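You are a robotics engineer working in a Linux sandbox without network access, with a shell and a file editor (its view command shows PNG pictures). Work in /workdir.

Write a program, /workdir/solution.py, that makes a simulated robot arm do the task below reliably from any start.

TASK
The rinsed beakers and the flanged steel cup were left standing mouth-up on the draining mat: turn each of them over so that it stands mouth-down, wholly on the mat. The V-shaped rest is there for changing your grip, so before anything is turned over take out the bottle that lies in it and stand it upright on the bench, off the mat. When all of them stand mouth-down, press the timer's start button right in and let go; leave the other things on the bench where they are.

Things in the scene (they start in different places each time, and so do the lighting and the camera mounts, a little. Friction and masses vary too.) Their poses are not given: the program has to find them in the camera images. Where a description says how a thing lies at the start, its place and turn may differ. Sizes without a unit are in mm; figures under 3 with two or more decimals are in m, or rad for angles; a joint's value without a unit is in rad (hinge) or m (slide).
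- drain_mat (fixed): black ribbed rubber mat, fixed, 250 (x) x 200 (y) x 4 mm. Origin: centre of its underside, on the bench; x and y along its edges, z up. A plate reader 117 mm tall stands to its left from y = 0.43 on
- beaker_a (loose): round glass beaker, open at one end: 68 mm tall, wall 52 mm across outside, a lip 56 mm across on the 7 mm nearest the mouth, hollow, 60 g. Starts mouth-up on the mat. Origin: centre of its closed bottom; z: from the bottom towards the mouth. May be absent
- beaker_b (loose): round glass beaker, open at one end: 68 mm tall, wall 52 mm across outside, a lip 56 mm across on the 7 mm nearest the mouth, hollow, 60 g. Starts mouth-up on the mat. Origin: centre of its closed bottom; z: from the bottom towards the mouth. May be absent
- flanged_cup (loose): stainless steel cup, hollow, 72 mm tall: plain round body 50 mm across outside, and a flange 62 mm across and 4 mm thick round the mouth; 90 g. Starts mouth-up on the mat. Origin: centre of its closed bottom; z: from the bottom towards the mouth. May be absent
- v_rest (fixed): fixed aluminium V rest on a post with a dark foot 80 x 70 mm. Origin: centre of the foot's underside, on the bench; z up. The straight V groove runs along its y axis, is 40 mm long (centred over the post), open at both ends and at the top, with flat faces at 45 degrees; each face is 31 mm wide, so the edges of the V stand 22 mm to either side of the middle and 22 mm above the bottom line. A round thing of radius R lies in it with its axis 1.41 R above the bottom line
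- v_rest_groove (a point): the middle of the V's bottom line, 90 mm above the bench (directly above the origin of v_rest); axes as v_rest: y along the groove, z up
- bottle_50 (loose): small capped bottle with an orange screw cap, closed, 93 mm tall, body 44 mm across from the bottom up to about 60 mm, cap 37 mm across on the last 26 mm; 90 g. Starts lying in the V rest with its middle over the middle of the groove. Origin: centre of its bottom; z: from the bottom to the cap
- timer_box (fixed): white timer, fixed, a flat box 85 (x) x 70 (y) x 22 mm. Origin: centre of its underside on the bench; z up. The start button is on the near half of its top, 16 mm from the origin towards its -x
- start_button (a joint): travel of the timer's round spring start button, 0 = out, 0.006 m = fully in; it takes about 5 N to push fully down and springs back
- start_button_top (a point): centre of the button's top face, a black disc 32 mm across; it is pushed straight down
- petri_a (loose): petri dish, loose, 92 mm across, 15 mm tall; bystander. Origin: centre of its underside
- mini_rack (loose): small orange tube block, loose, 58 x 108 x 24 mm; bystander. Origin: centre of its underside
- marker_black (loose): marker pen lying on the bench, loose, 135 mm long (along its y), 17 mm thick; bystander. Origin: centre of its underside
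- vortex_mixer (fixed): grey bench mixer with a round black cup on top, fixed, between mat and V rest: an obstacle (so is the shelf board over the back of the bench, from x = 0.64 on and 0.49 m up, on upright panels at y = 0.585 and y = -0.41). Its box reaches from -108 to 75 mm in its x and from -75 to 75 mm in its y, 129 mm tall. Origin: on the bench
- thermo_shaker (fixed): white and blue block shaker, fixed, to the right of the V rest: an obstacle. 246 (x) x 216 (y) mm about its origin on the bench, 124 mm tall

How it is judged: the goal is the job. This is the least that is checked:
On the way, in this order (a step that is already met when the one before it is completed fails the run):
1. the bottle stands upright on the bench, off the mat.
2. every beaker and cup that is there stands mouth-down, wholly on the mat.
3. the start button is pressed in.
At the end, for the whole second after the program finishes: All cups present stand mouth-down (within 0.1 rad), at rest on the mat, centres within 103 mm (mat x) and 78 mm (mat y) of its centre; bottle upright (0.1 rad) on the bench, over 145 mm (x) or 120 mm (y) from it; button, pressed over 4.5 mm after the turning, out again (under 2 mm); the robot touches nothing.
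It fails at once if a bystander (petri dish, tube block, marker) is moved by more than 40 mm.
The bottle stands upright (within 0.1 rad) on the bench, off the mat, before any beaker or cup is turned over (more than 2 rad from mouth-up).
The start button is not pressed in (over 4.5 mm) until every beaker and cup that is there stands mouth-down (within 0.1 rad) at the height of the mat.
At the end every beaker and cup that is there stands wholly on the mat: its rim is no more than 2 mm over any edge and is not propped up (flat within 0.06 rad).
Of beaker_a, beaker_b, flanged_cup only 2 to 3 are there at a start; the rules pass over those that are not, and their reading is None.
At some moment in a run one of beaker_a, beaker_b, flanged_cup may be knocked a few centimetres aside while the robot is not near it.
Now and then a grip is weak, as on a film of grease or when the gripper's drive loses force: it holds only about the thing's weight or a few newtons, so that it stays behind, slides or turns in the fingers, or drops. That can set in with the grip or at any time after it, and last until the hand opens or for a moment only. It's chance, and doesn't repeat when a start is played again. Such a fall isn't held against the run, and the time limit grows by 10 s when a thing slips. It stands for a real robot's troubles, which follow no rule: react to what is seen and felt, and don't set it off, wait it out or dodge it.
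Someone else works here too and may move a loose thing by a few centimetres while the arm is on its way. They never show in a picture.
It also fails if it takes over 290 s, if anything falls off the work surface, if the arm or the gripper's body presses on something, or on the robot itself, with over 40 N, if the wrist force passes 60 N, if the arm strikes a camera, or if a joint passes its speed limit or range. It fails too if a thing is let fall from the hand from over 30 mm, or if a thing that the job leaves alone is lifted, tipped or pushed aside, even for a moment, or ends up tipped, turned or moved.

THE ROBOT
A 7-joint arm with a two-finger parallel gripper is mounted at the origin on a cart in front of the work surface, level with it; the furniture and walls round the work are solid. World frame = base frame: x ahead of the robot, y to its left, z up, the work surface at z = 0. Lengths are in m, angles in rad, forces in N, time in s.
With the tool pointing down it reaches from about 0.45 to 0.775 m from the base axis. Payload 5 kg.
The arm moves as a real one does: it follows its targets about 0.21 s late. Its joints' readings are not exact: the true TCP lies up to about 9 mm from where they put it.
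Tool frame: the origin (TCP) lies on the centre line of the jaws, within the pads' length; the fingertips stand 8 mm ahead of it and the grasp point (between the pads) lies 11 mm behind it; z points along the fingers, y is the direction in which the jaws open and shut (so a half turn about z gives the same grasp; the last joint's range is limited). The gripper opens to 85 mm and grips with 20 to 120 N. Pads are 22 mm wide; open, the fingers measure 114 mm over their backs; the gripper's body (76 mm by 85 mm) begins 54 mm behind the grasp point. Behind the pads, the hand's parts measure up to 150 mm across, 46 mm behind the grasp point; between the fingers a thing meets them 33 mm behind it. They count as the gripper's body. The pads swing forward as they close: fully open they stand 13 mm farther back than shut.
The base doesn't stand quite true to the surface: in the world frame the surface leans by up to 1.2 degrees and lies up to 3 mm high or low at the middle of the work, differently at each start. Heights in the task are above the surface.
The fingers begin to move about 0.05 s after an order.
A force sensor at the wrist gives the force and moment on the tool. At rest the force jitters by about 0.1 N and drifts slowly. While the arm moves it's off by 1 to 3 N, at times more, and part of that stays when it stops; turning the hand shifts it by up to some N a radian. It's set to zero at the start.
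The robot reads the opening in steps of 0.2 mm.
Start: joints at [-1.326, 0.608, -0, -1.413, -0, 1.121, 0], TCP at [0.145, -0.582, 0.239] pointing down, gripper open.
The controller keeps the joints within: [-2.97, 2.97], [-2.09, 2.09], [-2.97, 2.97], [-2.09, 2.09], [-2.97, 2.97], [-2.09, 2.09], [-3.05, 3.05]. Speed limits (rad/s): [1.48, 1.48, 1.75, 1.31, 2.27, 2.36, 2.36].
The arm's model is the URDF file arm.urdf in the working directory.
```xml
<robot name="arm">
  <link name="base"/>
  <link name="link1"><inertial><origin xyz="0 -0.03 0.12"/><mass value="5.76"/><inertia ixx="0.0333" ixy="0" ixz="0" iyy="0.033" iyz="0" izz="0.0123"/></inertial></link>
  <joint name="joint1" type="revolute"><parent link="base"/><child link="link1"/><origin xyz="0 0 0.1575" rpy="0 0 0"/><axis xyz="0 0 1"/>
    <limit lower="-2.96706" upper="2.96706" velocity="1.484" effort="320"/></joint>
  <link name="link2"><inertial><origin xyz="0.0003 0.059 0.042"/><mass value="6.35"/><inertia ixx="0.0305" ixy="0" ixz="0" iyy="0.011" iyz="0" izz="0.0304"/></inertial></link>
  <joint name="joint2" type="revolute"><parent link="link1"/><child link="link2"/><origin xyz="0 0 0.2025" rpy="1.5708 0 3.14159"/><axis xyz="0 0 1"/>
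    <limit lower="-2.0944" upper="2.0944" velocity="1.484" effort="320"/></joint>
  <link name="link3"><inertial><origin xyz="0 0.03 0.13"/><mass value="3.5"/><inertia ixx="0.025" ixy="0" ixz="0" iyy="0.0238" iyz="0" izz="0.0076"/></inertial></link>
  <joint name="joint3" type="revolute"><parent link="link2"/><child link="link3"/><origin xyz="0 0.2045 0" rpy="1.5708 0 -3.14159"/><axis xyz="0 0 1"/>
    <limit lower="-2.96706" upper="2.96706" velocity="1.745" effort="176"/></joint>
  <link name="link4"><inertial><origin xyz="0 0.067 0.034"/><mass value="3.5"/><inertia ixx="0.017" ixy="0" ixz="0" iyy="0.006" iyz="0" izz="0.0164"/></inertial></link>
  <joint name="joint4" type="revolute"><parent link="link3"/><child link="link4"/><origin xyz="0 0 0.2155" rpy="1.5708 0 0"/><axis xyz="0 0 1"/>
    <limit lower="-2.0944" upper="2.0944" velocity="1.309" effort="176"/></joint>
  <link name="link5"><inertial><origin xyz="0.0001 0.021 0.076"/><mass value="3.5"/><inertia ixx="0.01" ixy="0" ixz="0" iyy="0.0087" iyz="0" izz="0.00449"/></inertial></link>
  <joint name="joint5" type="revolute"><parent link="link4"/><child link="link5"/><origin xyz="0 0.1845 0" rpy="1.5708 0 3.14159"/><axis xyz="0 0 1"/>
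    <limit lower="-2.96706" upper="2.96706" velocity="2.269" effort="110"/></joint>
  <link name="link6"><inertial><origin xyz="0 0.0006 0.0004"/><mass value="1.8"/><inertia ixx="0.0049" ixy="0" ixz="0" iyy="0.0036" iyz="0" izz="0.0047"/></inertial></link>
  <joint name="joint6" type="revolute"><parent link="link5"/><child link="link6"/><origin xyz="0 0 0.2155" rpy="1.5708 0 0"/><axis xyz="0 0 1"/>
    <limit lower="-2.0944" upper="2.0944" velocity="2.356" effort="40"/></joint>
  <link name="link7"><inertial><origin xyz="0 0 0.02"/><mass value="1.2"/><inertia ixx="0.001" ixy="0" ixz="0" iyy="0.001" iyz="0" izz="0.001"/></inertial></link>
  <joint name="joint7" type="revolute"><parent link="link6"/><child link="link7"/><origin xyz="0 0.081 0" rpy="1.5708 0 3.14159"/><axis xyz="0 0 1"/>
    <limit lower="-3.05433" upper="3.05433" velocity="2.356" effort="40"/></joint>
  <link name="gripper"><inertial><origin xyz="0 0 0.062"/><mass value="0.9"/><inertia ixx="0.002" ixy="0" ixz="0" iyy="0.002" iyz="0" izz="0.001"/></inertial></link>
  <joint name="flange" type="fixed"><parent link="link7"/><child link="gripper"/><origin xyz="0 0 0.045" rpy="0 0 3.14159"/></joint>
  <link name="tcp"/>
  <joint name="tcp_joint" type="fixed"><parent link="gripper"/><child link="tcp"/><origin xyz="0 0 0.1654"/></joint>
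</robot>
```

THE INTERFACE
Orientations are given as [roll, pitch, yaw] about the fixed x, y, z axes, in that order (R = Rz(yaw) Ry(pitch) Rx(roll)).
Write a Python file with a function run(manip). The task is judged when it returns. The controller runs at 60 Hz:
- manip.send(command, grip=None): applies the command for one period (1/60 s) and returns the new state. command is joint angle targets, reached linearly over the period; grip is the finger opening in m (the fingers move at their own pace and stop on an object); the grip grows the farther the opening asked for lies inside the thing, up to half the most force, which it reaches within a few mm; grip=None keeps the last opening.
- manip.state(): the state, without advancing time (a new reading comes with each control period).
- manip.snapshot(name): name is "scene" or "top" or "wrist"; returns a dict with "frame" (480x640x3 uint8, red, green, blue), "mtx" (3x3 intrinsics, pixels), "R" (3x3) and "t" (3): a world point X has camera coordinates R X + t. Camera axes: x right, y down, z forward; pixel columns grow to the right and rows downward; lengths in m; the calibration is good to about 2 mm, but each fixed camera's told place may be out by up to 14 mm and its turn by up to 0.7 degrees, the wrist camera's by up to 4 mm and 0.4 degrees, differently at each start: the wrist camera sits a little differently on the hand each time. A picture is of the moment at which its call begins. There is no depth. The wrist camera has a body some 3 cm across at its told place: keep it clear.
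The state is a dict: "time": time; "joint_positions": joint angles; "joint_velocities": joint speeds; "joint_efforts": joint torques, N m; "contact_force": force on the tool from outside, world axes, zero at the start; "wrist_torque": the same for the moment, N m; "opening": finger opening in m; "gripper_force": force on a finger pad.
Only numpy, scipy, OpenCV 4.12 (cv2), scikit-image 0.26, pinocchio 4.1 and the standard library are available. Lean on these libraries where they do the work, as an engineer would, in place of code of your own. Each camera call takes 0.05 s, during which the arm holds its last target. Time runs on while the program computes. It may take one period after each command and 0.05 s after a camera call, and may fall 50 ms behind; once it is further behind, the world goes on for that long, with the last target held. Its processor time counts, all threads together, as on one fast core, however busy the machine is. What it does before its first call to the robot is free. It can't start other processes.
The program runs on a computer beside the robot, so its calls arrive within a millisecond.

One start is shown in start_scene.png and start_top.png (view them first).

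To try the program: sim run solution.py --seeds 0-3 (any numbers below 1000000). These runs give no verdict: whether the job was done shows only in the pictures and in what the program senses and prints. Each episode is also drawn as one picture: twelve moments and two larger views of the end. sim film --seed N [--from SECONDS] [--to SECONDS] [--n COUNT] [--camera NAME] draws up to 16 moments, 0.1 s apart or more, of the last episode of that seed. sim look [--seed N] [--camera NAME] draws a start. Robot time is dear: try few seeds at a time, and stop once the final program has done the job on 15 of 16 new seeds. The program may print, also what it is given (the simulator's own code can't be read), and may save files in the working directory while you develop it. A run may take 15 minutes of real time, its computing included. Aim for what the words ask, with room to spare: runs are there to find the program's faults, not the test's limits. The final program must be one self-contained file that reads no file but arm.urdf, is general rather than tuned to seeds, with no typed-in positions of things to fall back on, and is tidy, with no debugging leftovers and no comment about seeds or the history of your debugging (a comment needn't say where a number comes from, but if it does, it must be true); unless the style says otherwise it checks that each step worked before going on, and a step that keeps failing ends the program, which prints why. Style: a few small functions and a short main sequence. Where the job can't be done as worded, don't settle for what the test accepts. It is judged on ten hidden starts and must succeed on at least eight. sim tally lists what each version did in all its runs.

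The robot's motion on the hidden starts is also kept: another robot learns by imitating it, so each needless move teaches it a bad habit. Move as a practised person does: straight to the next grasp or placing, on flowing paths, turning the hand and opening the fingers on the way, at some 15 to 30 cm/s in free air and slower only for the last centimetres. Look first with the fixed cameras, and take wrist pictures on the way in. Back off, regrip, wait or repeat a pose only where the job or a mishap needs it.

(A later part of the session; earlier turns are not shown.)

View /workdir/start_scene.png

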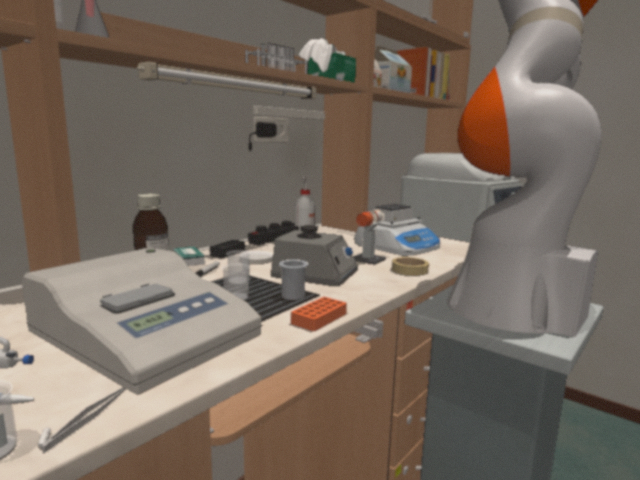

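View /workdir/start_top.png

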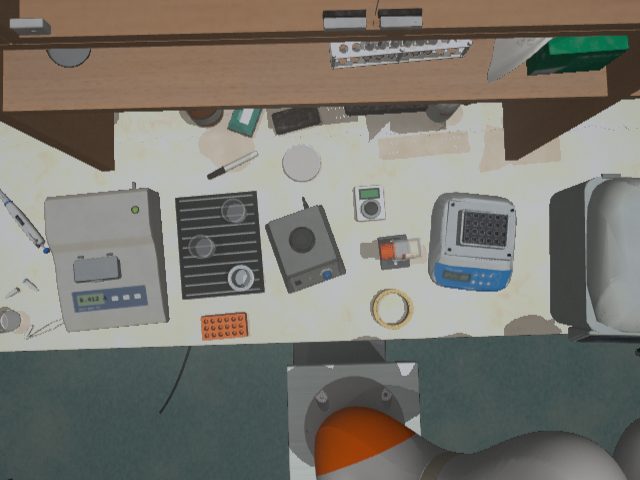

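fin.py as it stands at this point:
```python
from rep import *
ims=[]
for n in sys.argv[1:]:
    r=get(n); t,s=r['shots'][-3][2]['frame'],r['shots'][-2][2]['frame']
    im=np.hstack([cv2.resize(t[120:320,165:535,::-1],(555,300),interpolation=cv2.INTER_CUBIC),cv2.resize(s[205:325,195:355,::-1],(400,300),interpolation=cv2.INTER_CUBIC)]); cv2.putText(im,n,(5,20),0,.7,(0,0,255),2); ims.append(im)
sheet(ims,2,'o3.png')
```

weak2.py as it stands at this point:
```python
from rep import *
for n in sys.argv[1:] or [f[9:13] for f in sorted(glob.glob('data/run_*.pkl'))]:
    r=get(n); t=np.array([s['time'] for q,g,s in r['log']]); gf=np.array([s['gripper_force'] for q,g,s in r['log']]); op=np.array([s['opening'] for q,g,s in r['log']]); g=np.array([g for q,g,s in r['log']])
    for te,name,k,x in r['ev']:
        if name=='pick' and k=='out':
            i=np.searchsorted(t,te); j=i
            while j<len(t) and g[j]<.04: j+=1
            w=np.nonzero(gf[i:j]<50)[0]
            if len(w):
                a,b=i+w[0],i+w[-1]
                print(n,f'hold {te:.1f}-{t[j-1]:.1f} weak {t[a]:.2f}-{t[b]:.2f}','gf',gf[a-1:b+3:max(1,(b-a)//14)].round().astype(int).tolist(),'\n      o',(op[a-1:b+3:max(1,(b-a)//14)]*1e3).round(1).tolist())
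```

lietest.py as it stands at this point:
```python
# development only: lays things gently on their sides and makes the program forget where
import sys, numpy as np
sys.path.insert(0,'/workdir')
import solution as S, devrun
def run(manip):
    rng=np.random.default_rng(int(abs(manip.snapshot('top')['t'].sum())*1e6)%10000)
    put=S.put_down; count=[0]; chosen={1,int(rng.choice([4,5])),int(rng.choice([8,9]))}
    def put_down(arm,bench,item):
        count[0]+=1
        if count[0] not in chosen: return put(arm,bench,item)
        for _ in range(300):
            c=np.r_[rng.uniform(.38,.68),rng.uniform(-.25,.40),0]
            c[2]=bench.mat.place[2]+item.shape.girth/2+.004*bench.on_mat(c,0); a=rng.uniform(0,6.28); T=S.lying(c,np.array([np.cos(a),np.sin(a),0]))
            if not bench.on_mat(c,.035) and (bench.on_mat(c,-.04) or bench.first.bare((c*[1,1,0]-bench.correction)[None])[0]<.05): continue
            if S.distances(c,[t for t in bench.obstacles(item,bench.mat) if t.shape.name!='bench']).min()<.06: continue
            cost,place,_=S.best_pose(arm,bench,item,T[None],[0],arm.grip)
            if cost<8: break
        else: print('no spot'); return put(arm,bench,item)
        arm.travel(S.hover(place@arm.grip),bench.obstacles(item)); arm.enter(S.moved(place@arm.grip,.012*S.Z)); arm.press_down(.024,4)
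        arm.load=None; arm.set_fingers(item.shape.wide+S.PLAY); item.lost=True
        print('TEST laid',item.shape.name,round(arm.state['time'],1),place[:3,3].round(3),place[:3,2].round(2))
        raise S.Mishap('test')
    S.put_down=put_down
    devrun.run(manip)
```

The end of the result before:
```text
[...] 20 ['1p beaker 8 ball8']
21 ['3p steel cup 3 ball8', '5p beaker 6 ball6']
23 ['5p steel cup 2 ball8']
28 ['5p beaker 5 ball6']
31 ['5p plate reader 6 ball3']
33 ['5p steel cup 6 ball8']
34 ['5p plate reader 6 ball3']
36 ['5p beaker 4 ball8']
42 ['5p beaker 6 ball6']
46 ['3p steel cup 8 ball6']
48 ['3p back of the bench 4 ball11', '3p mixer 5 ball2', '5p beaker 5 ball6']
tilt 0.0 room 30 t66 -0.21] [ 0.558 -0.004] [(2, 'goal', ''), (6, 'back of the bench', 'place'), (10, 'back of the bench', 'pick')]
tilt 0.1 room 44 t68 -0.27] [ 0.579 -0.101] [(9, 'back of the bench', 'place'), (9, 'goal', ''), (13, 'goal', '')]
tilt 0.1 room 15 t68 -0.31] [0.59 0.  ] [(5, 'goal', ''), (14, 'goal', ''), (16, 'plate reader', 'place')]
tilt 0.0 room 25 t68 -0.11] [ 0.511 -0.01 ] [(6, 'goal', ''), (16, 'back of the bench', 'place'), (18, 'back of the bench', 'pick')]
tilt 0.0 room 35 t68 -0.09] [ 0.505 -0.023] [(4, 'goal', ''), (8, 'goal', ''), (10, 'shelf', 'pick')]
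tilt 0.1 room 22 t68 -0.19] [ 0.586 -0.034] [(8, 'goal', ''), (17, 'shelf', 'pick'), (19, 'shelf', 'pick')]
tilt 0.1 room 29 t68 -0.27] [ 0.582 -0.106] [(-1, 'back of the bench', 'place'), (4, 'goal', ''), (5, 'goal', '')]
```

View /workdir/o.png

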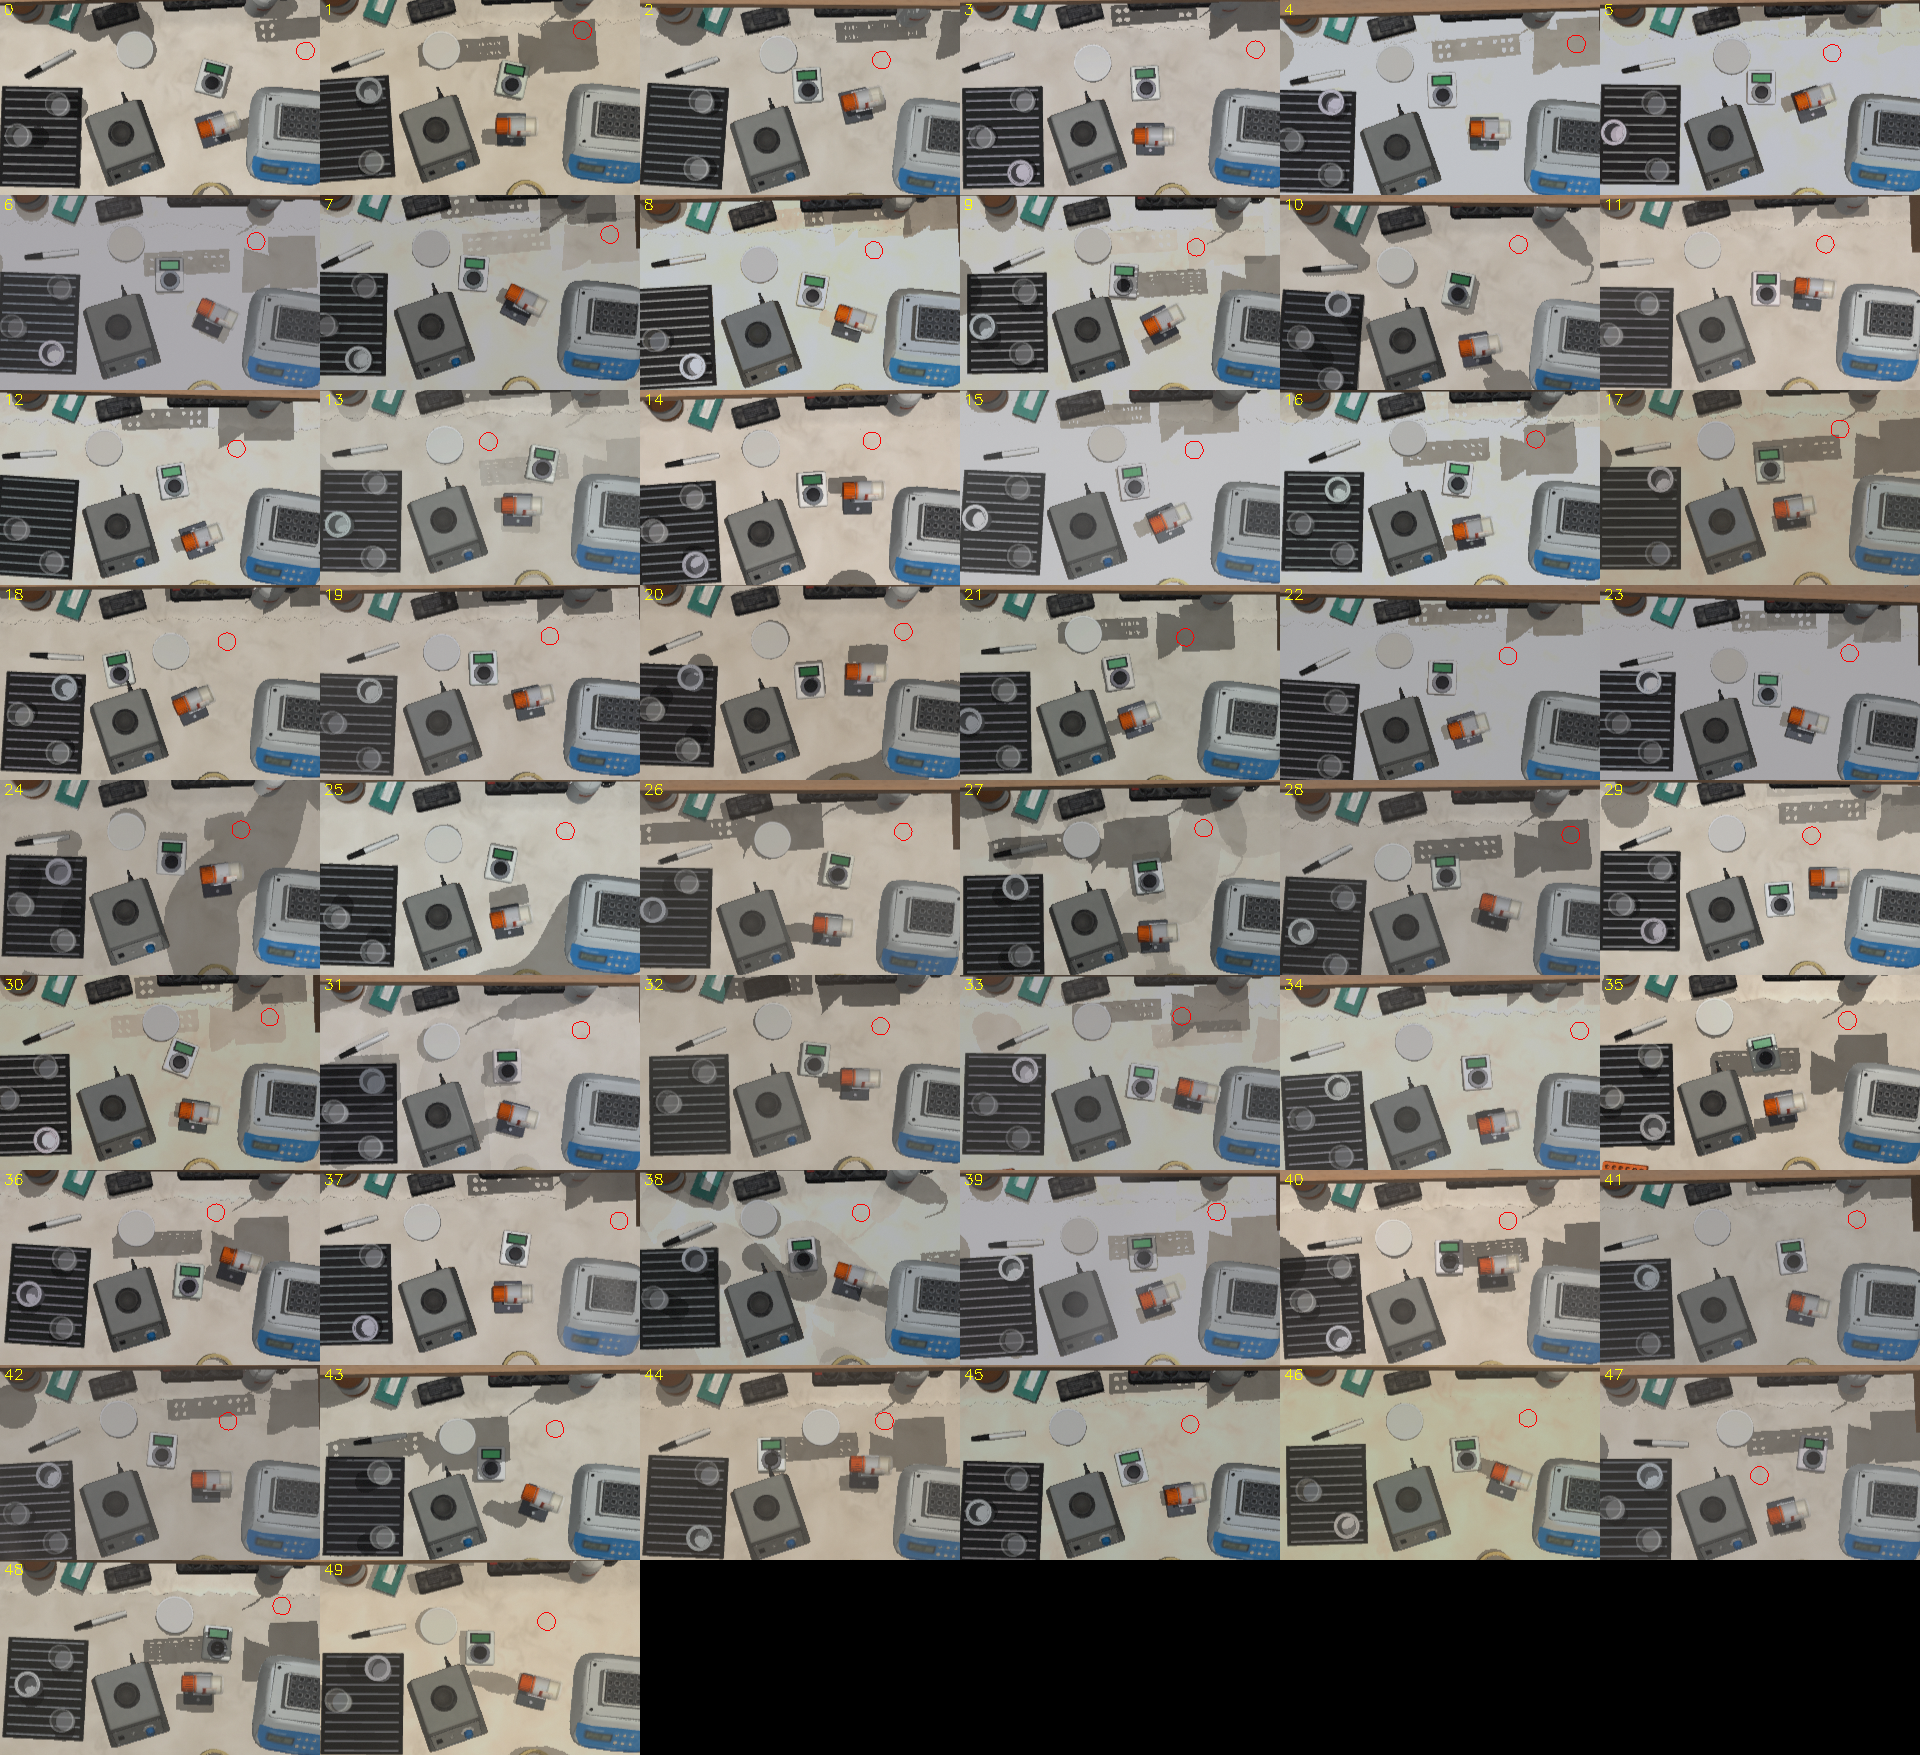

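```bash
cd /workdir && sed -i 's/if cost<8: break/if cost<14: break/' lietest.py && sim run lietest.py --seeds 110-112 | grep -v drawn; sim run devrun.py --seeds 201,203,216,228 | grep -v drawn
```

```text
seed 110: ran (65.66 s, 2.02 s of it while the program computed)
  peaks (forces smoothed over 0.04 s; joint_speed as a share of its limit): {'wrist_N': 24.7, 'joint_speed': 0.7}; upsets: ['flanged_cup knocked at 51.3 s']
  printed:
    no spot
    TEST laid beaker 39.7 [0.547 0.308 0.026] [ 0.79 -0.61  0.  ]
    beaker: test
    done
    saved 1609
seed 111: ran (88.32 s, 2.57 s of it while the program computed)
  peaks (forces smoothed over 0.04 s; joint_speed as a share of its limit): {'wrist_N': 24.18, 'joint_speed': 0.7}; upsets: ['beaker_a knocked at 13.3 s']
  printed:
    TEST laid bottle 9.4 [ 0.652 -0.16   0.028] [-0.96  0.29  0.  ]
    bottle: test
    TEST laid beaker 53.6 [0.389 0.374 0.032] [-0.01  1.    0.  ]
    beaker: test
    done
    saved 2897
seed 112: ran (133.43 s, 4.37 s of it while the program computed)
  peaks (forces smoothed over 0.04 s; joint_speed as a share of its limit): {'wrist_N': 32.56, 'joint_speed': 0.7}; upsets: ['beaker_a knocked at 56.9 s']
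  printed:
    TEST laid bottle 9.6 [ 0.662 -0.106  0.022] [-0.98  0.19  0.  ]
    bottle: test
    TEST laid steel cup 55.7 [0.442 0.276 0.031] [ 0.98 -0.22  0.  ]
    steel cup: test
    TEST laid beaker 101.2 [ 0.587 -0.123  0.024] [-0.09  1.    0.  ]
    beaker: test
    done
    saved 4651
3 run
seed 201: ran (71.94 s, 0.99 s of it while the program computed)
  peaks (forces smoothed over 0.04 s; joint_speed as a share of its limit): {'wrist_N': 25.3, 'joint_speed': 0.7}; upsets: ['beaker_b knocked at 11.1 s']
  printed:
    done
    saved 3086
seed 203: ran (71.36 s, 1.18 s of it while the program computed)
  peaks (forces smoothed over 0.04 s; joint_speed as a share of its limit): {'wrist_N': 26.23, 'joint_speed': 0.69}; upsets: ['flanged_cup knocked at 31.3 s']
  printed:
    done
    saved 8170
seed 216: ran (71.44 s, 1.23 s of it while the program computed)
  peaks (forces smoothed over 0.04 s; joint_speed as a share of its limit): {'wrist_N': 27.6, 'joint_speed': 0.7}; upsets: ['flanged_cup knocked at 18.8 s']
  printed:
    done
    saved 0182
seed 228: ran (68.73 s, 1.03 s of it while the program computed)
  peaks (forces smoothed over 0.04 s; joint_speed as a share of its limit): {'wrist_N': 24.61, 'joint_speed': 0.69}
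  printed:
    done
    saved 5800
4 run
```

```bash
cd /workdir && python fin.py 1609 2897 4651 3086 8170 0182 5800; python weak2.py 1609 2897 4651 3086 8170 0182 5800 | grep hold | cut -c1-120; for i in 3086 8170 0182 5800 4651; do python rep.py $i | tail -1 | sed 's/np.float64//g'; done; python rep.py 4651 55 135 | grep -v "top " | cut -c1-120
```

View /workdir/o3.png

```text
1609 hold 5.7-10.9 weak 5.81-5.92 gf [60, 31, 20, 11, 11, 8, 8, 8, 8, 64, 61] 
2897 hold 75.7-81.2 weak 77.54-77.62 gf [51, 24, 15, 8, 7, 5, 5, 68, 63] 
4651 hold 88.2-93.7 weak 88.33-93.68 gf [62, 14, 14, 14, 14, 14, 12, 14, 14, 14, 14, 14, 16, 14, 14] 
4651 hold 113.2-119.2 weak 114.77-119.17 gf [51, 14, 14, 14, 14, 14, 14, 14, 14, 14, 14, 14, 14, 14, 14] 
8170 hold 33.4-38.0 weak 33.49-34.96 gf [52, 10, 10, 10, 10, 10, 10, 10, 10, 10, 10, 10, 10, 10, 10, 65] 
0182 hold 5.5-10.6 weak 5.75-5.78 gf [60, 48, 24, 15, 55, 61] 
peaks [((15.02), [-6.0, 2.0, 11.0]), ((19.8), [-6.0, -3.0, 19.0]), ((23.68), [-7.0, 8.0, 14.0]), ((28.11), [-1.0, -2.0, 14.0]), ((33.92), [-2.0, -10.0, 15.0]), ((38.34), [-2.0, -5.0, 22.0]), ((46.48), [-2.0, -1.0, 14.0]), ((52.12), [-7.0, 4.0, 14.0]), ((56.75), [-5.0, -6.0, 23.0]), ((60.68), [-9.0, 7.0, 9.0]), ((65.25), [-2.0, -3.0, 17.0]), ((69.82), [-7.0, -2.0, 29.0])]
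peaks [((10.46), [-4.0, 1.0, 17.0]), ((16.13), [-7.0, 7.0, 15.0]), ((20.82), [-3.0, -3.0, 15.0]), ((24.82), [-0.0, 10.0, 12.0]), ((29.53), [-5.0, 5.0, 17.0]), ((33.28), [-8.0, 1.0, 14.0]), ((38.07), [-7.0, -2.0, 16.0]), ((42.02), [-4.0, 9.0, 10.0]), ((46.72), [-9.0, 3.0, 25.0]), ((50.38), [-13.0, -4.0, 24.0]), ((55.29), [-6.0, -3.0, 18.0]), ((59.67), [-4.0, 10.0, 12.0]), ((64.33), [-3.0, -8.0, 24.0]), ((69.23), [-5.0, 1.0, 31.0])]
peaks [((15.15), [-1.0, 5.0, 11.0]), ((19.87), [-7.0, -1.0, 13.0]), ((24.1), [-2.0, 11.0, 10.0]), ((28.7), [-9.0, 3.0, 22.0]), ((32.19), [-7.0, 3.0, 12.0]), ((36.84), [-6.0, -0.0, 14.0]), ((40.98), [3.0, 10.0, 11.0]), ((45.59), [-4.0, 6.0, 21.0]), ((51.37), [-4.0, -8.0, 18.0]), ((56.13), [-5.0, -0.0, 12.0]), ((64.67), [-2.0, -7.0, 24.0]), ((69.32), [-8.0, 1.0, 32.0])]
peaks [((10.52), [-3.0, 2.0, 14.0]), ((20.17), [-8.0, -3.0, 16.0]), ((24.05), [2.0, 9.0, 14.0]), ((28.67), [0.0, -1.0, 14.0]), ((32.25), [-5.0, 4.0, 13.0]), ((36.62), [-5.0, -2.0, 12.0]), ((40.58), [15.0, 4.0, 5.0]), ((45.12), [-2.0, -2.0, 14.0]), ((48.95), [-8.0, -0.0, 18.0]), ((53.53), [-7.0, -4.0, 16.0]), ((57.35), [15.0, 7.0, 7.0]), ((61.67), [-3.0, -3.0, 19.0]), ((66.67), [-7.0, 1.0, 28.0])]
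peaks [((9.32), [-8.0, 1.0, 14.0]), ((21.58), [-6.0, -5.0, 13.0]), ((27.47), [-5.0, 0.0, 17.0]), ((33.56), [-5.0, 1.0, 12.0]), ((38.16), [-8.0, -1.0, 16.0]), ((42.08), [19.0, 1.0, 10.0]), ((47.08), [-8.0, 3.0, 20.0]), ((50.59), [-8.0, 3.0, 15.0]), ((55.51), [-7.0, -0.0, 12.0]), ((68.22), [-21.0, -0.0, 37.0]), ((73.22), [-3.0, 1.0, 15.0]), ((82.32), [-9.0, 5.0, 24.0]), ((88.08), [-2.0, -6.0, 12.0]), ((93.75), [-9.0, -2.0, 22.0]), ((97.71), [14.0, 3.0, 12.0]), ((119.25), [-6.0, 2.0, 17.0]), ((126.44), [-4.0, 5.0, 21.0]), ((131.12), [-6.0, -1.0, 33.0])]
 55.46 press_down out True
 55.73 put_down MISHAP test
 64.71    #20 wrist steel cup 0.69 d [ 4.4 -6.5 -1.7] rot [0.  0.  0.4] at [441.1 269.8  27.5]
 66.54    #21 wrist steel cup 0.65 d [-0.7  0.6  2.8] rot [0.  0.  0.6] at [440.5 270.4  30.2]
 66.54    #21 wrist steel cup 0.68 d [-1.5  0.7  3.1] rot [ 0.  -0.  -0.8] at [439.  271.2  33.3]
 68.33 pick out 
 71.15 check_grip out 0.0005481644253371331
 71.15    #22 wrist steel cup 0.67 d [ 0.5  0.6 -0. ] rot [ 1.  -0.1  0. ] at [ 413.6 -147.1  225.7]
 71.15    #22 wrist steel cup 0.62 d [-0.1 -0.4  0.9] rot [ 0.3 -0.   0. ] at [ 412.9 -148.1  226.6]
 71.15    #22 wrist empty V 0.62 d [ 0.6  2.3 -0. ] rot [ 0.  0. -0.] at [ 419.7 -121.1    0.3]
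 73.17 press_down out True
 73.44 put_down out 
 75.49    #24 wrist steel cup 0.73 d [-0.3  2.4  0.6] rot [ 0.  -0.  -0.4] at [ 419.4 -118.7  134.1]
 75.49    #24 wrist steel cup 0.72 d [-0.   2.9  0.8] rot [ 0.  0. -0.] at [ 419.7 -118.2  134.3]
 77.09 pick out 
 79.91 check_grip out 0.0015997604628795901
 79.91    #25 wrist steel cup 0.73 d [-0.6  1.2 -1. ] rot [ 0.7  0.7 -0. ] at [344.7 327.6 121.2]
 79.91    #25 wrist steel cup 0.62 d [-1.2  1.2 -0.3] rot [ 1.  1. -0.] at [344.1 327.5 122. ]
 82.28 press_down out True
 82.54 put_down out 
 82.54    #26 wrist steel cup 0.71 d [-1.4  2.5 -0.4] rot [0. 0. 0.] at [378.5 299.3  36.2]
 86.39    #27 wrist beaker 0.57 d [  6.8 -10.    1.4] rot [0. 0. 0.] at [482.7 359.6  38. ]
 86.39    #27 wrist steel cup 0.45 d [ 4.8 -7.8 -5.6] rot [0. 0. 0.] at [480.7 361.8  31. ]
 88.20 pick out 
 91.22 check_grip out 0.00687467518752947
 91.22    #29 wrist beaker 0.50 d [ 0.3  0.9 -3.5] rot [-6.8  0.9 -0.3] at [ 412.7 -158.4  206.2]
 91.22    #29 wrist beaker 0.53 d [ 0.5  2.8 -4.5] rot [-0.5  0.1 -0. ] at [ 412.8 -158.   203.5]
 91.22    #29 wrist empty V 0.68 d [-1.1 -2.3 -0. ] rot [ 0.  0. -0.] at [ 418.7 -123.4    0.3]
 93.72 press_down out True
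 94.02 put_down out 
 96.11    #31 wrist beaker 0.55 d [-1.3 -2.9 -2. ] rot [ 0.  0. -0.] at [ 417.3 -126.3  125.1]
 97.84 pick out 
100.89 press_down out True
101.19 put_down MISHAP test
108.84    #34 wrist beaker 0.58 d [-8.2 -2.1  1.8] rot [0.  0.  4.8] at [ 584.7 -120.    27.8]
110.31 pick out 
110.31    #35 wrist beaker 0.50 d [-0.3  1.5  3.1] rot [0.  0.  3.8] at [ 584.4 -118.5   29.2]
110.31    #35 wrist beaker 0.55 d [0.6 1.6 2.8] rot [0.  0.  1.2] at [ 584.9 -116.9   32. ]
111.22    #36 wrist beaker 0.54 d [0.5 1.  0.9] rot [ 0.  -0.  -0.4] at [ 585.4 -115.9   32.9]
111.22    #36 wrist beaker 0.53 d [0. 0. 0.] rot [0.  0.  0.1] at [ 585.5 -115.9   32.9]
113.15 pick out 
116.40 check_grip out 0.001372680802356914
116.40    #37 wrist beaker 0.53 d [-2.  -0.5  1.8] rot [ 0.3  2.8 -0. ] at [469.7 339.2 110.4]
116.40    #37 wrist beaker 0.57 d [ 1.5 -0.2 -2.4] rot [ 0.6  5.6 -0.1] at [473.2 339.6 106.2]
119.20 press_down out True
119.50 put_down out 
119.50    #38 wrist beaker 0.57 d [ 2.2  1.8 -4. ] rot [0. 0. 0.] at [531.7 341.4  32.1]
121.57    #39 wrist beaker 0.60 d [-4.7  5.6 -1.7] rot [0. 0. 0.] at [539.3 230.3  35.3]
123.39 pick out 
124.78 check_grip out 5.338075763131721e-05
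124.78    #41 wrist beaker 0.58 d [0.1 0.8 0.4] rot [-0.1 -0.  -0. ] at [466.2 312.7 120.4]
126.39 press_down out True
126.69 put_down out 
126.69    #42 wrist beaker 0.57 d [ 1.   0.8 -1.5] rot [0. 0. 0.] at [481.9 268.   32.8]
128.88    #43 wrist timer 0.67 d [3.1 0.1 3.5] rot [ 0.  0. -0.] at [530.  -20.4   3.3]
131.07 press_down out True
131.69 press_button out True
peaks [(np.float64(9.32), [-8.0, 1.0, 14.0]), (np.float64(21.58), [-6.0, -5.0, 13.0]), (np.float64(27.47), [-5.0, 0.0, 1
```

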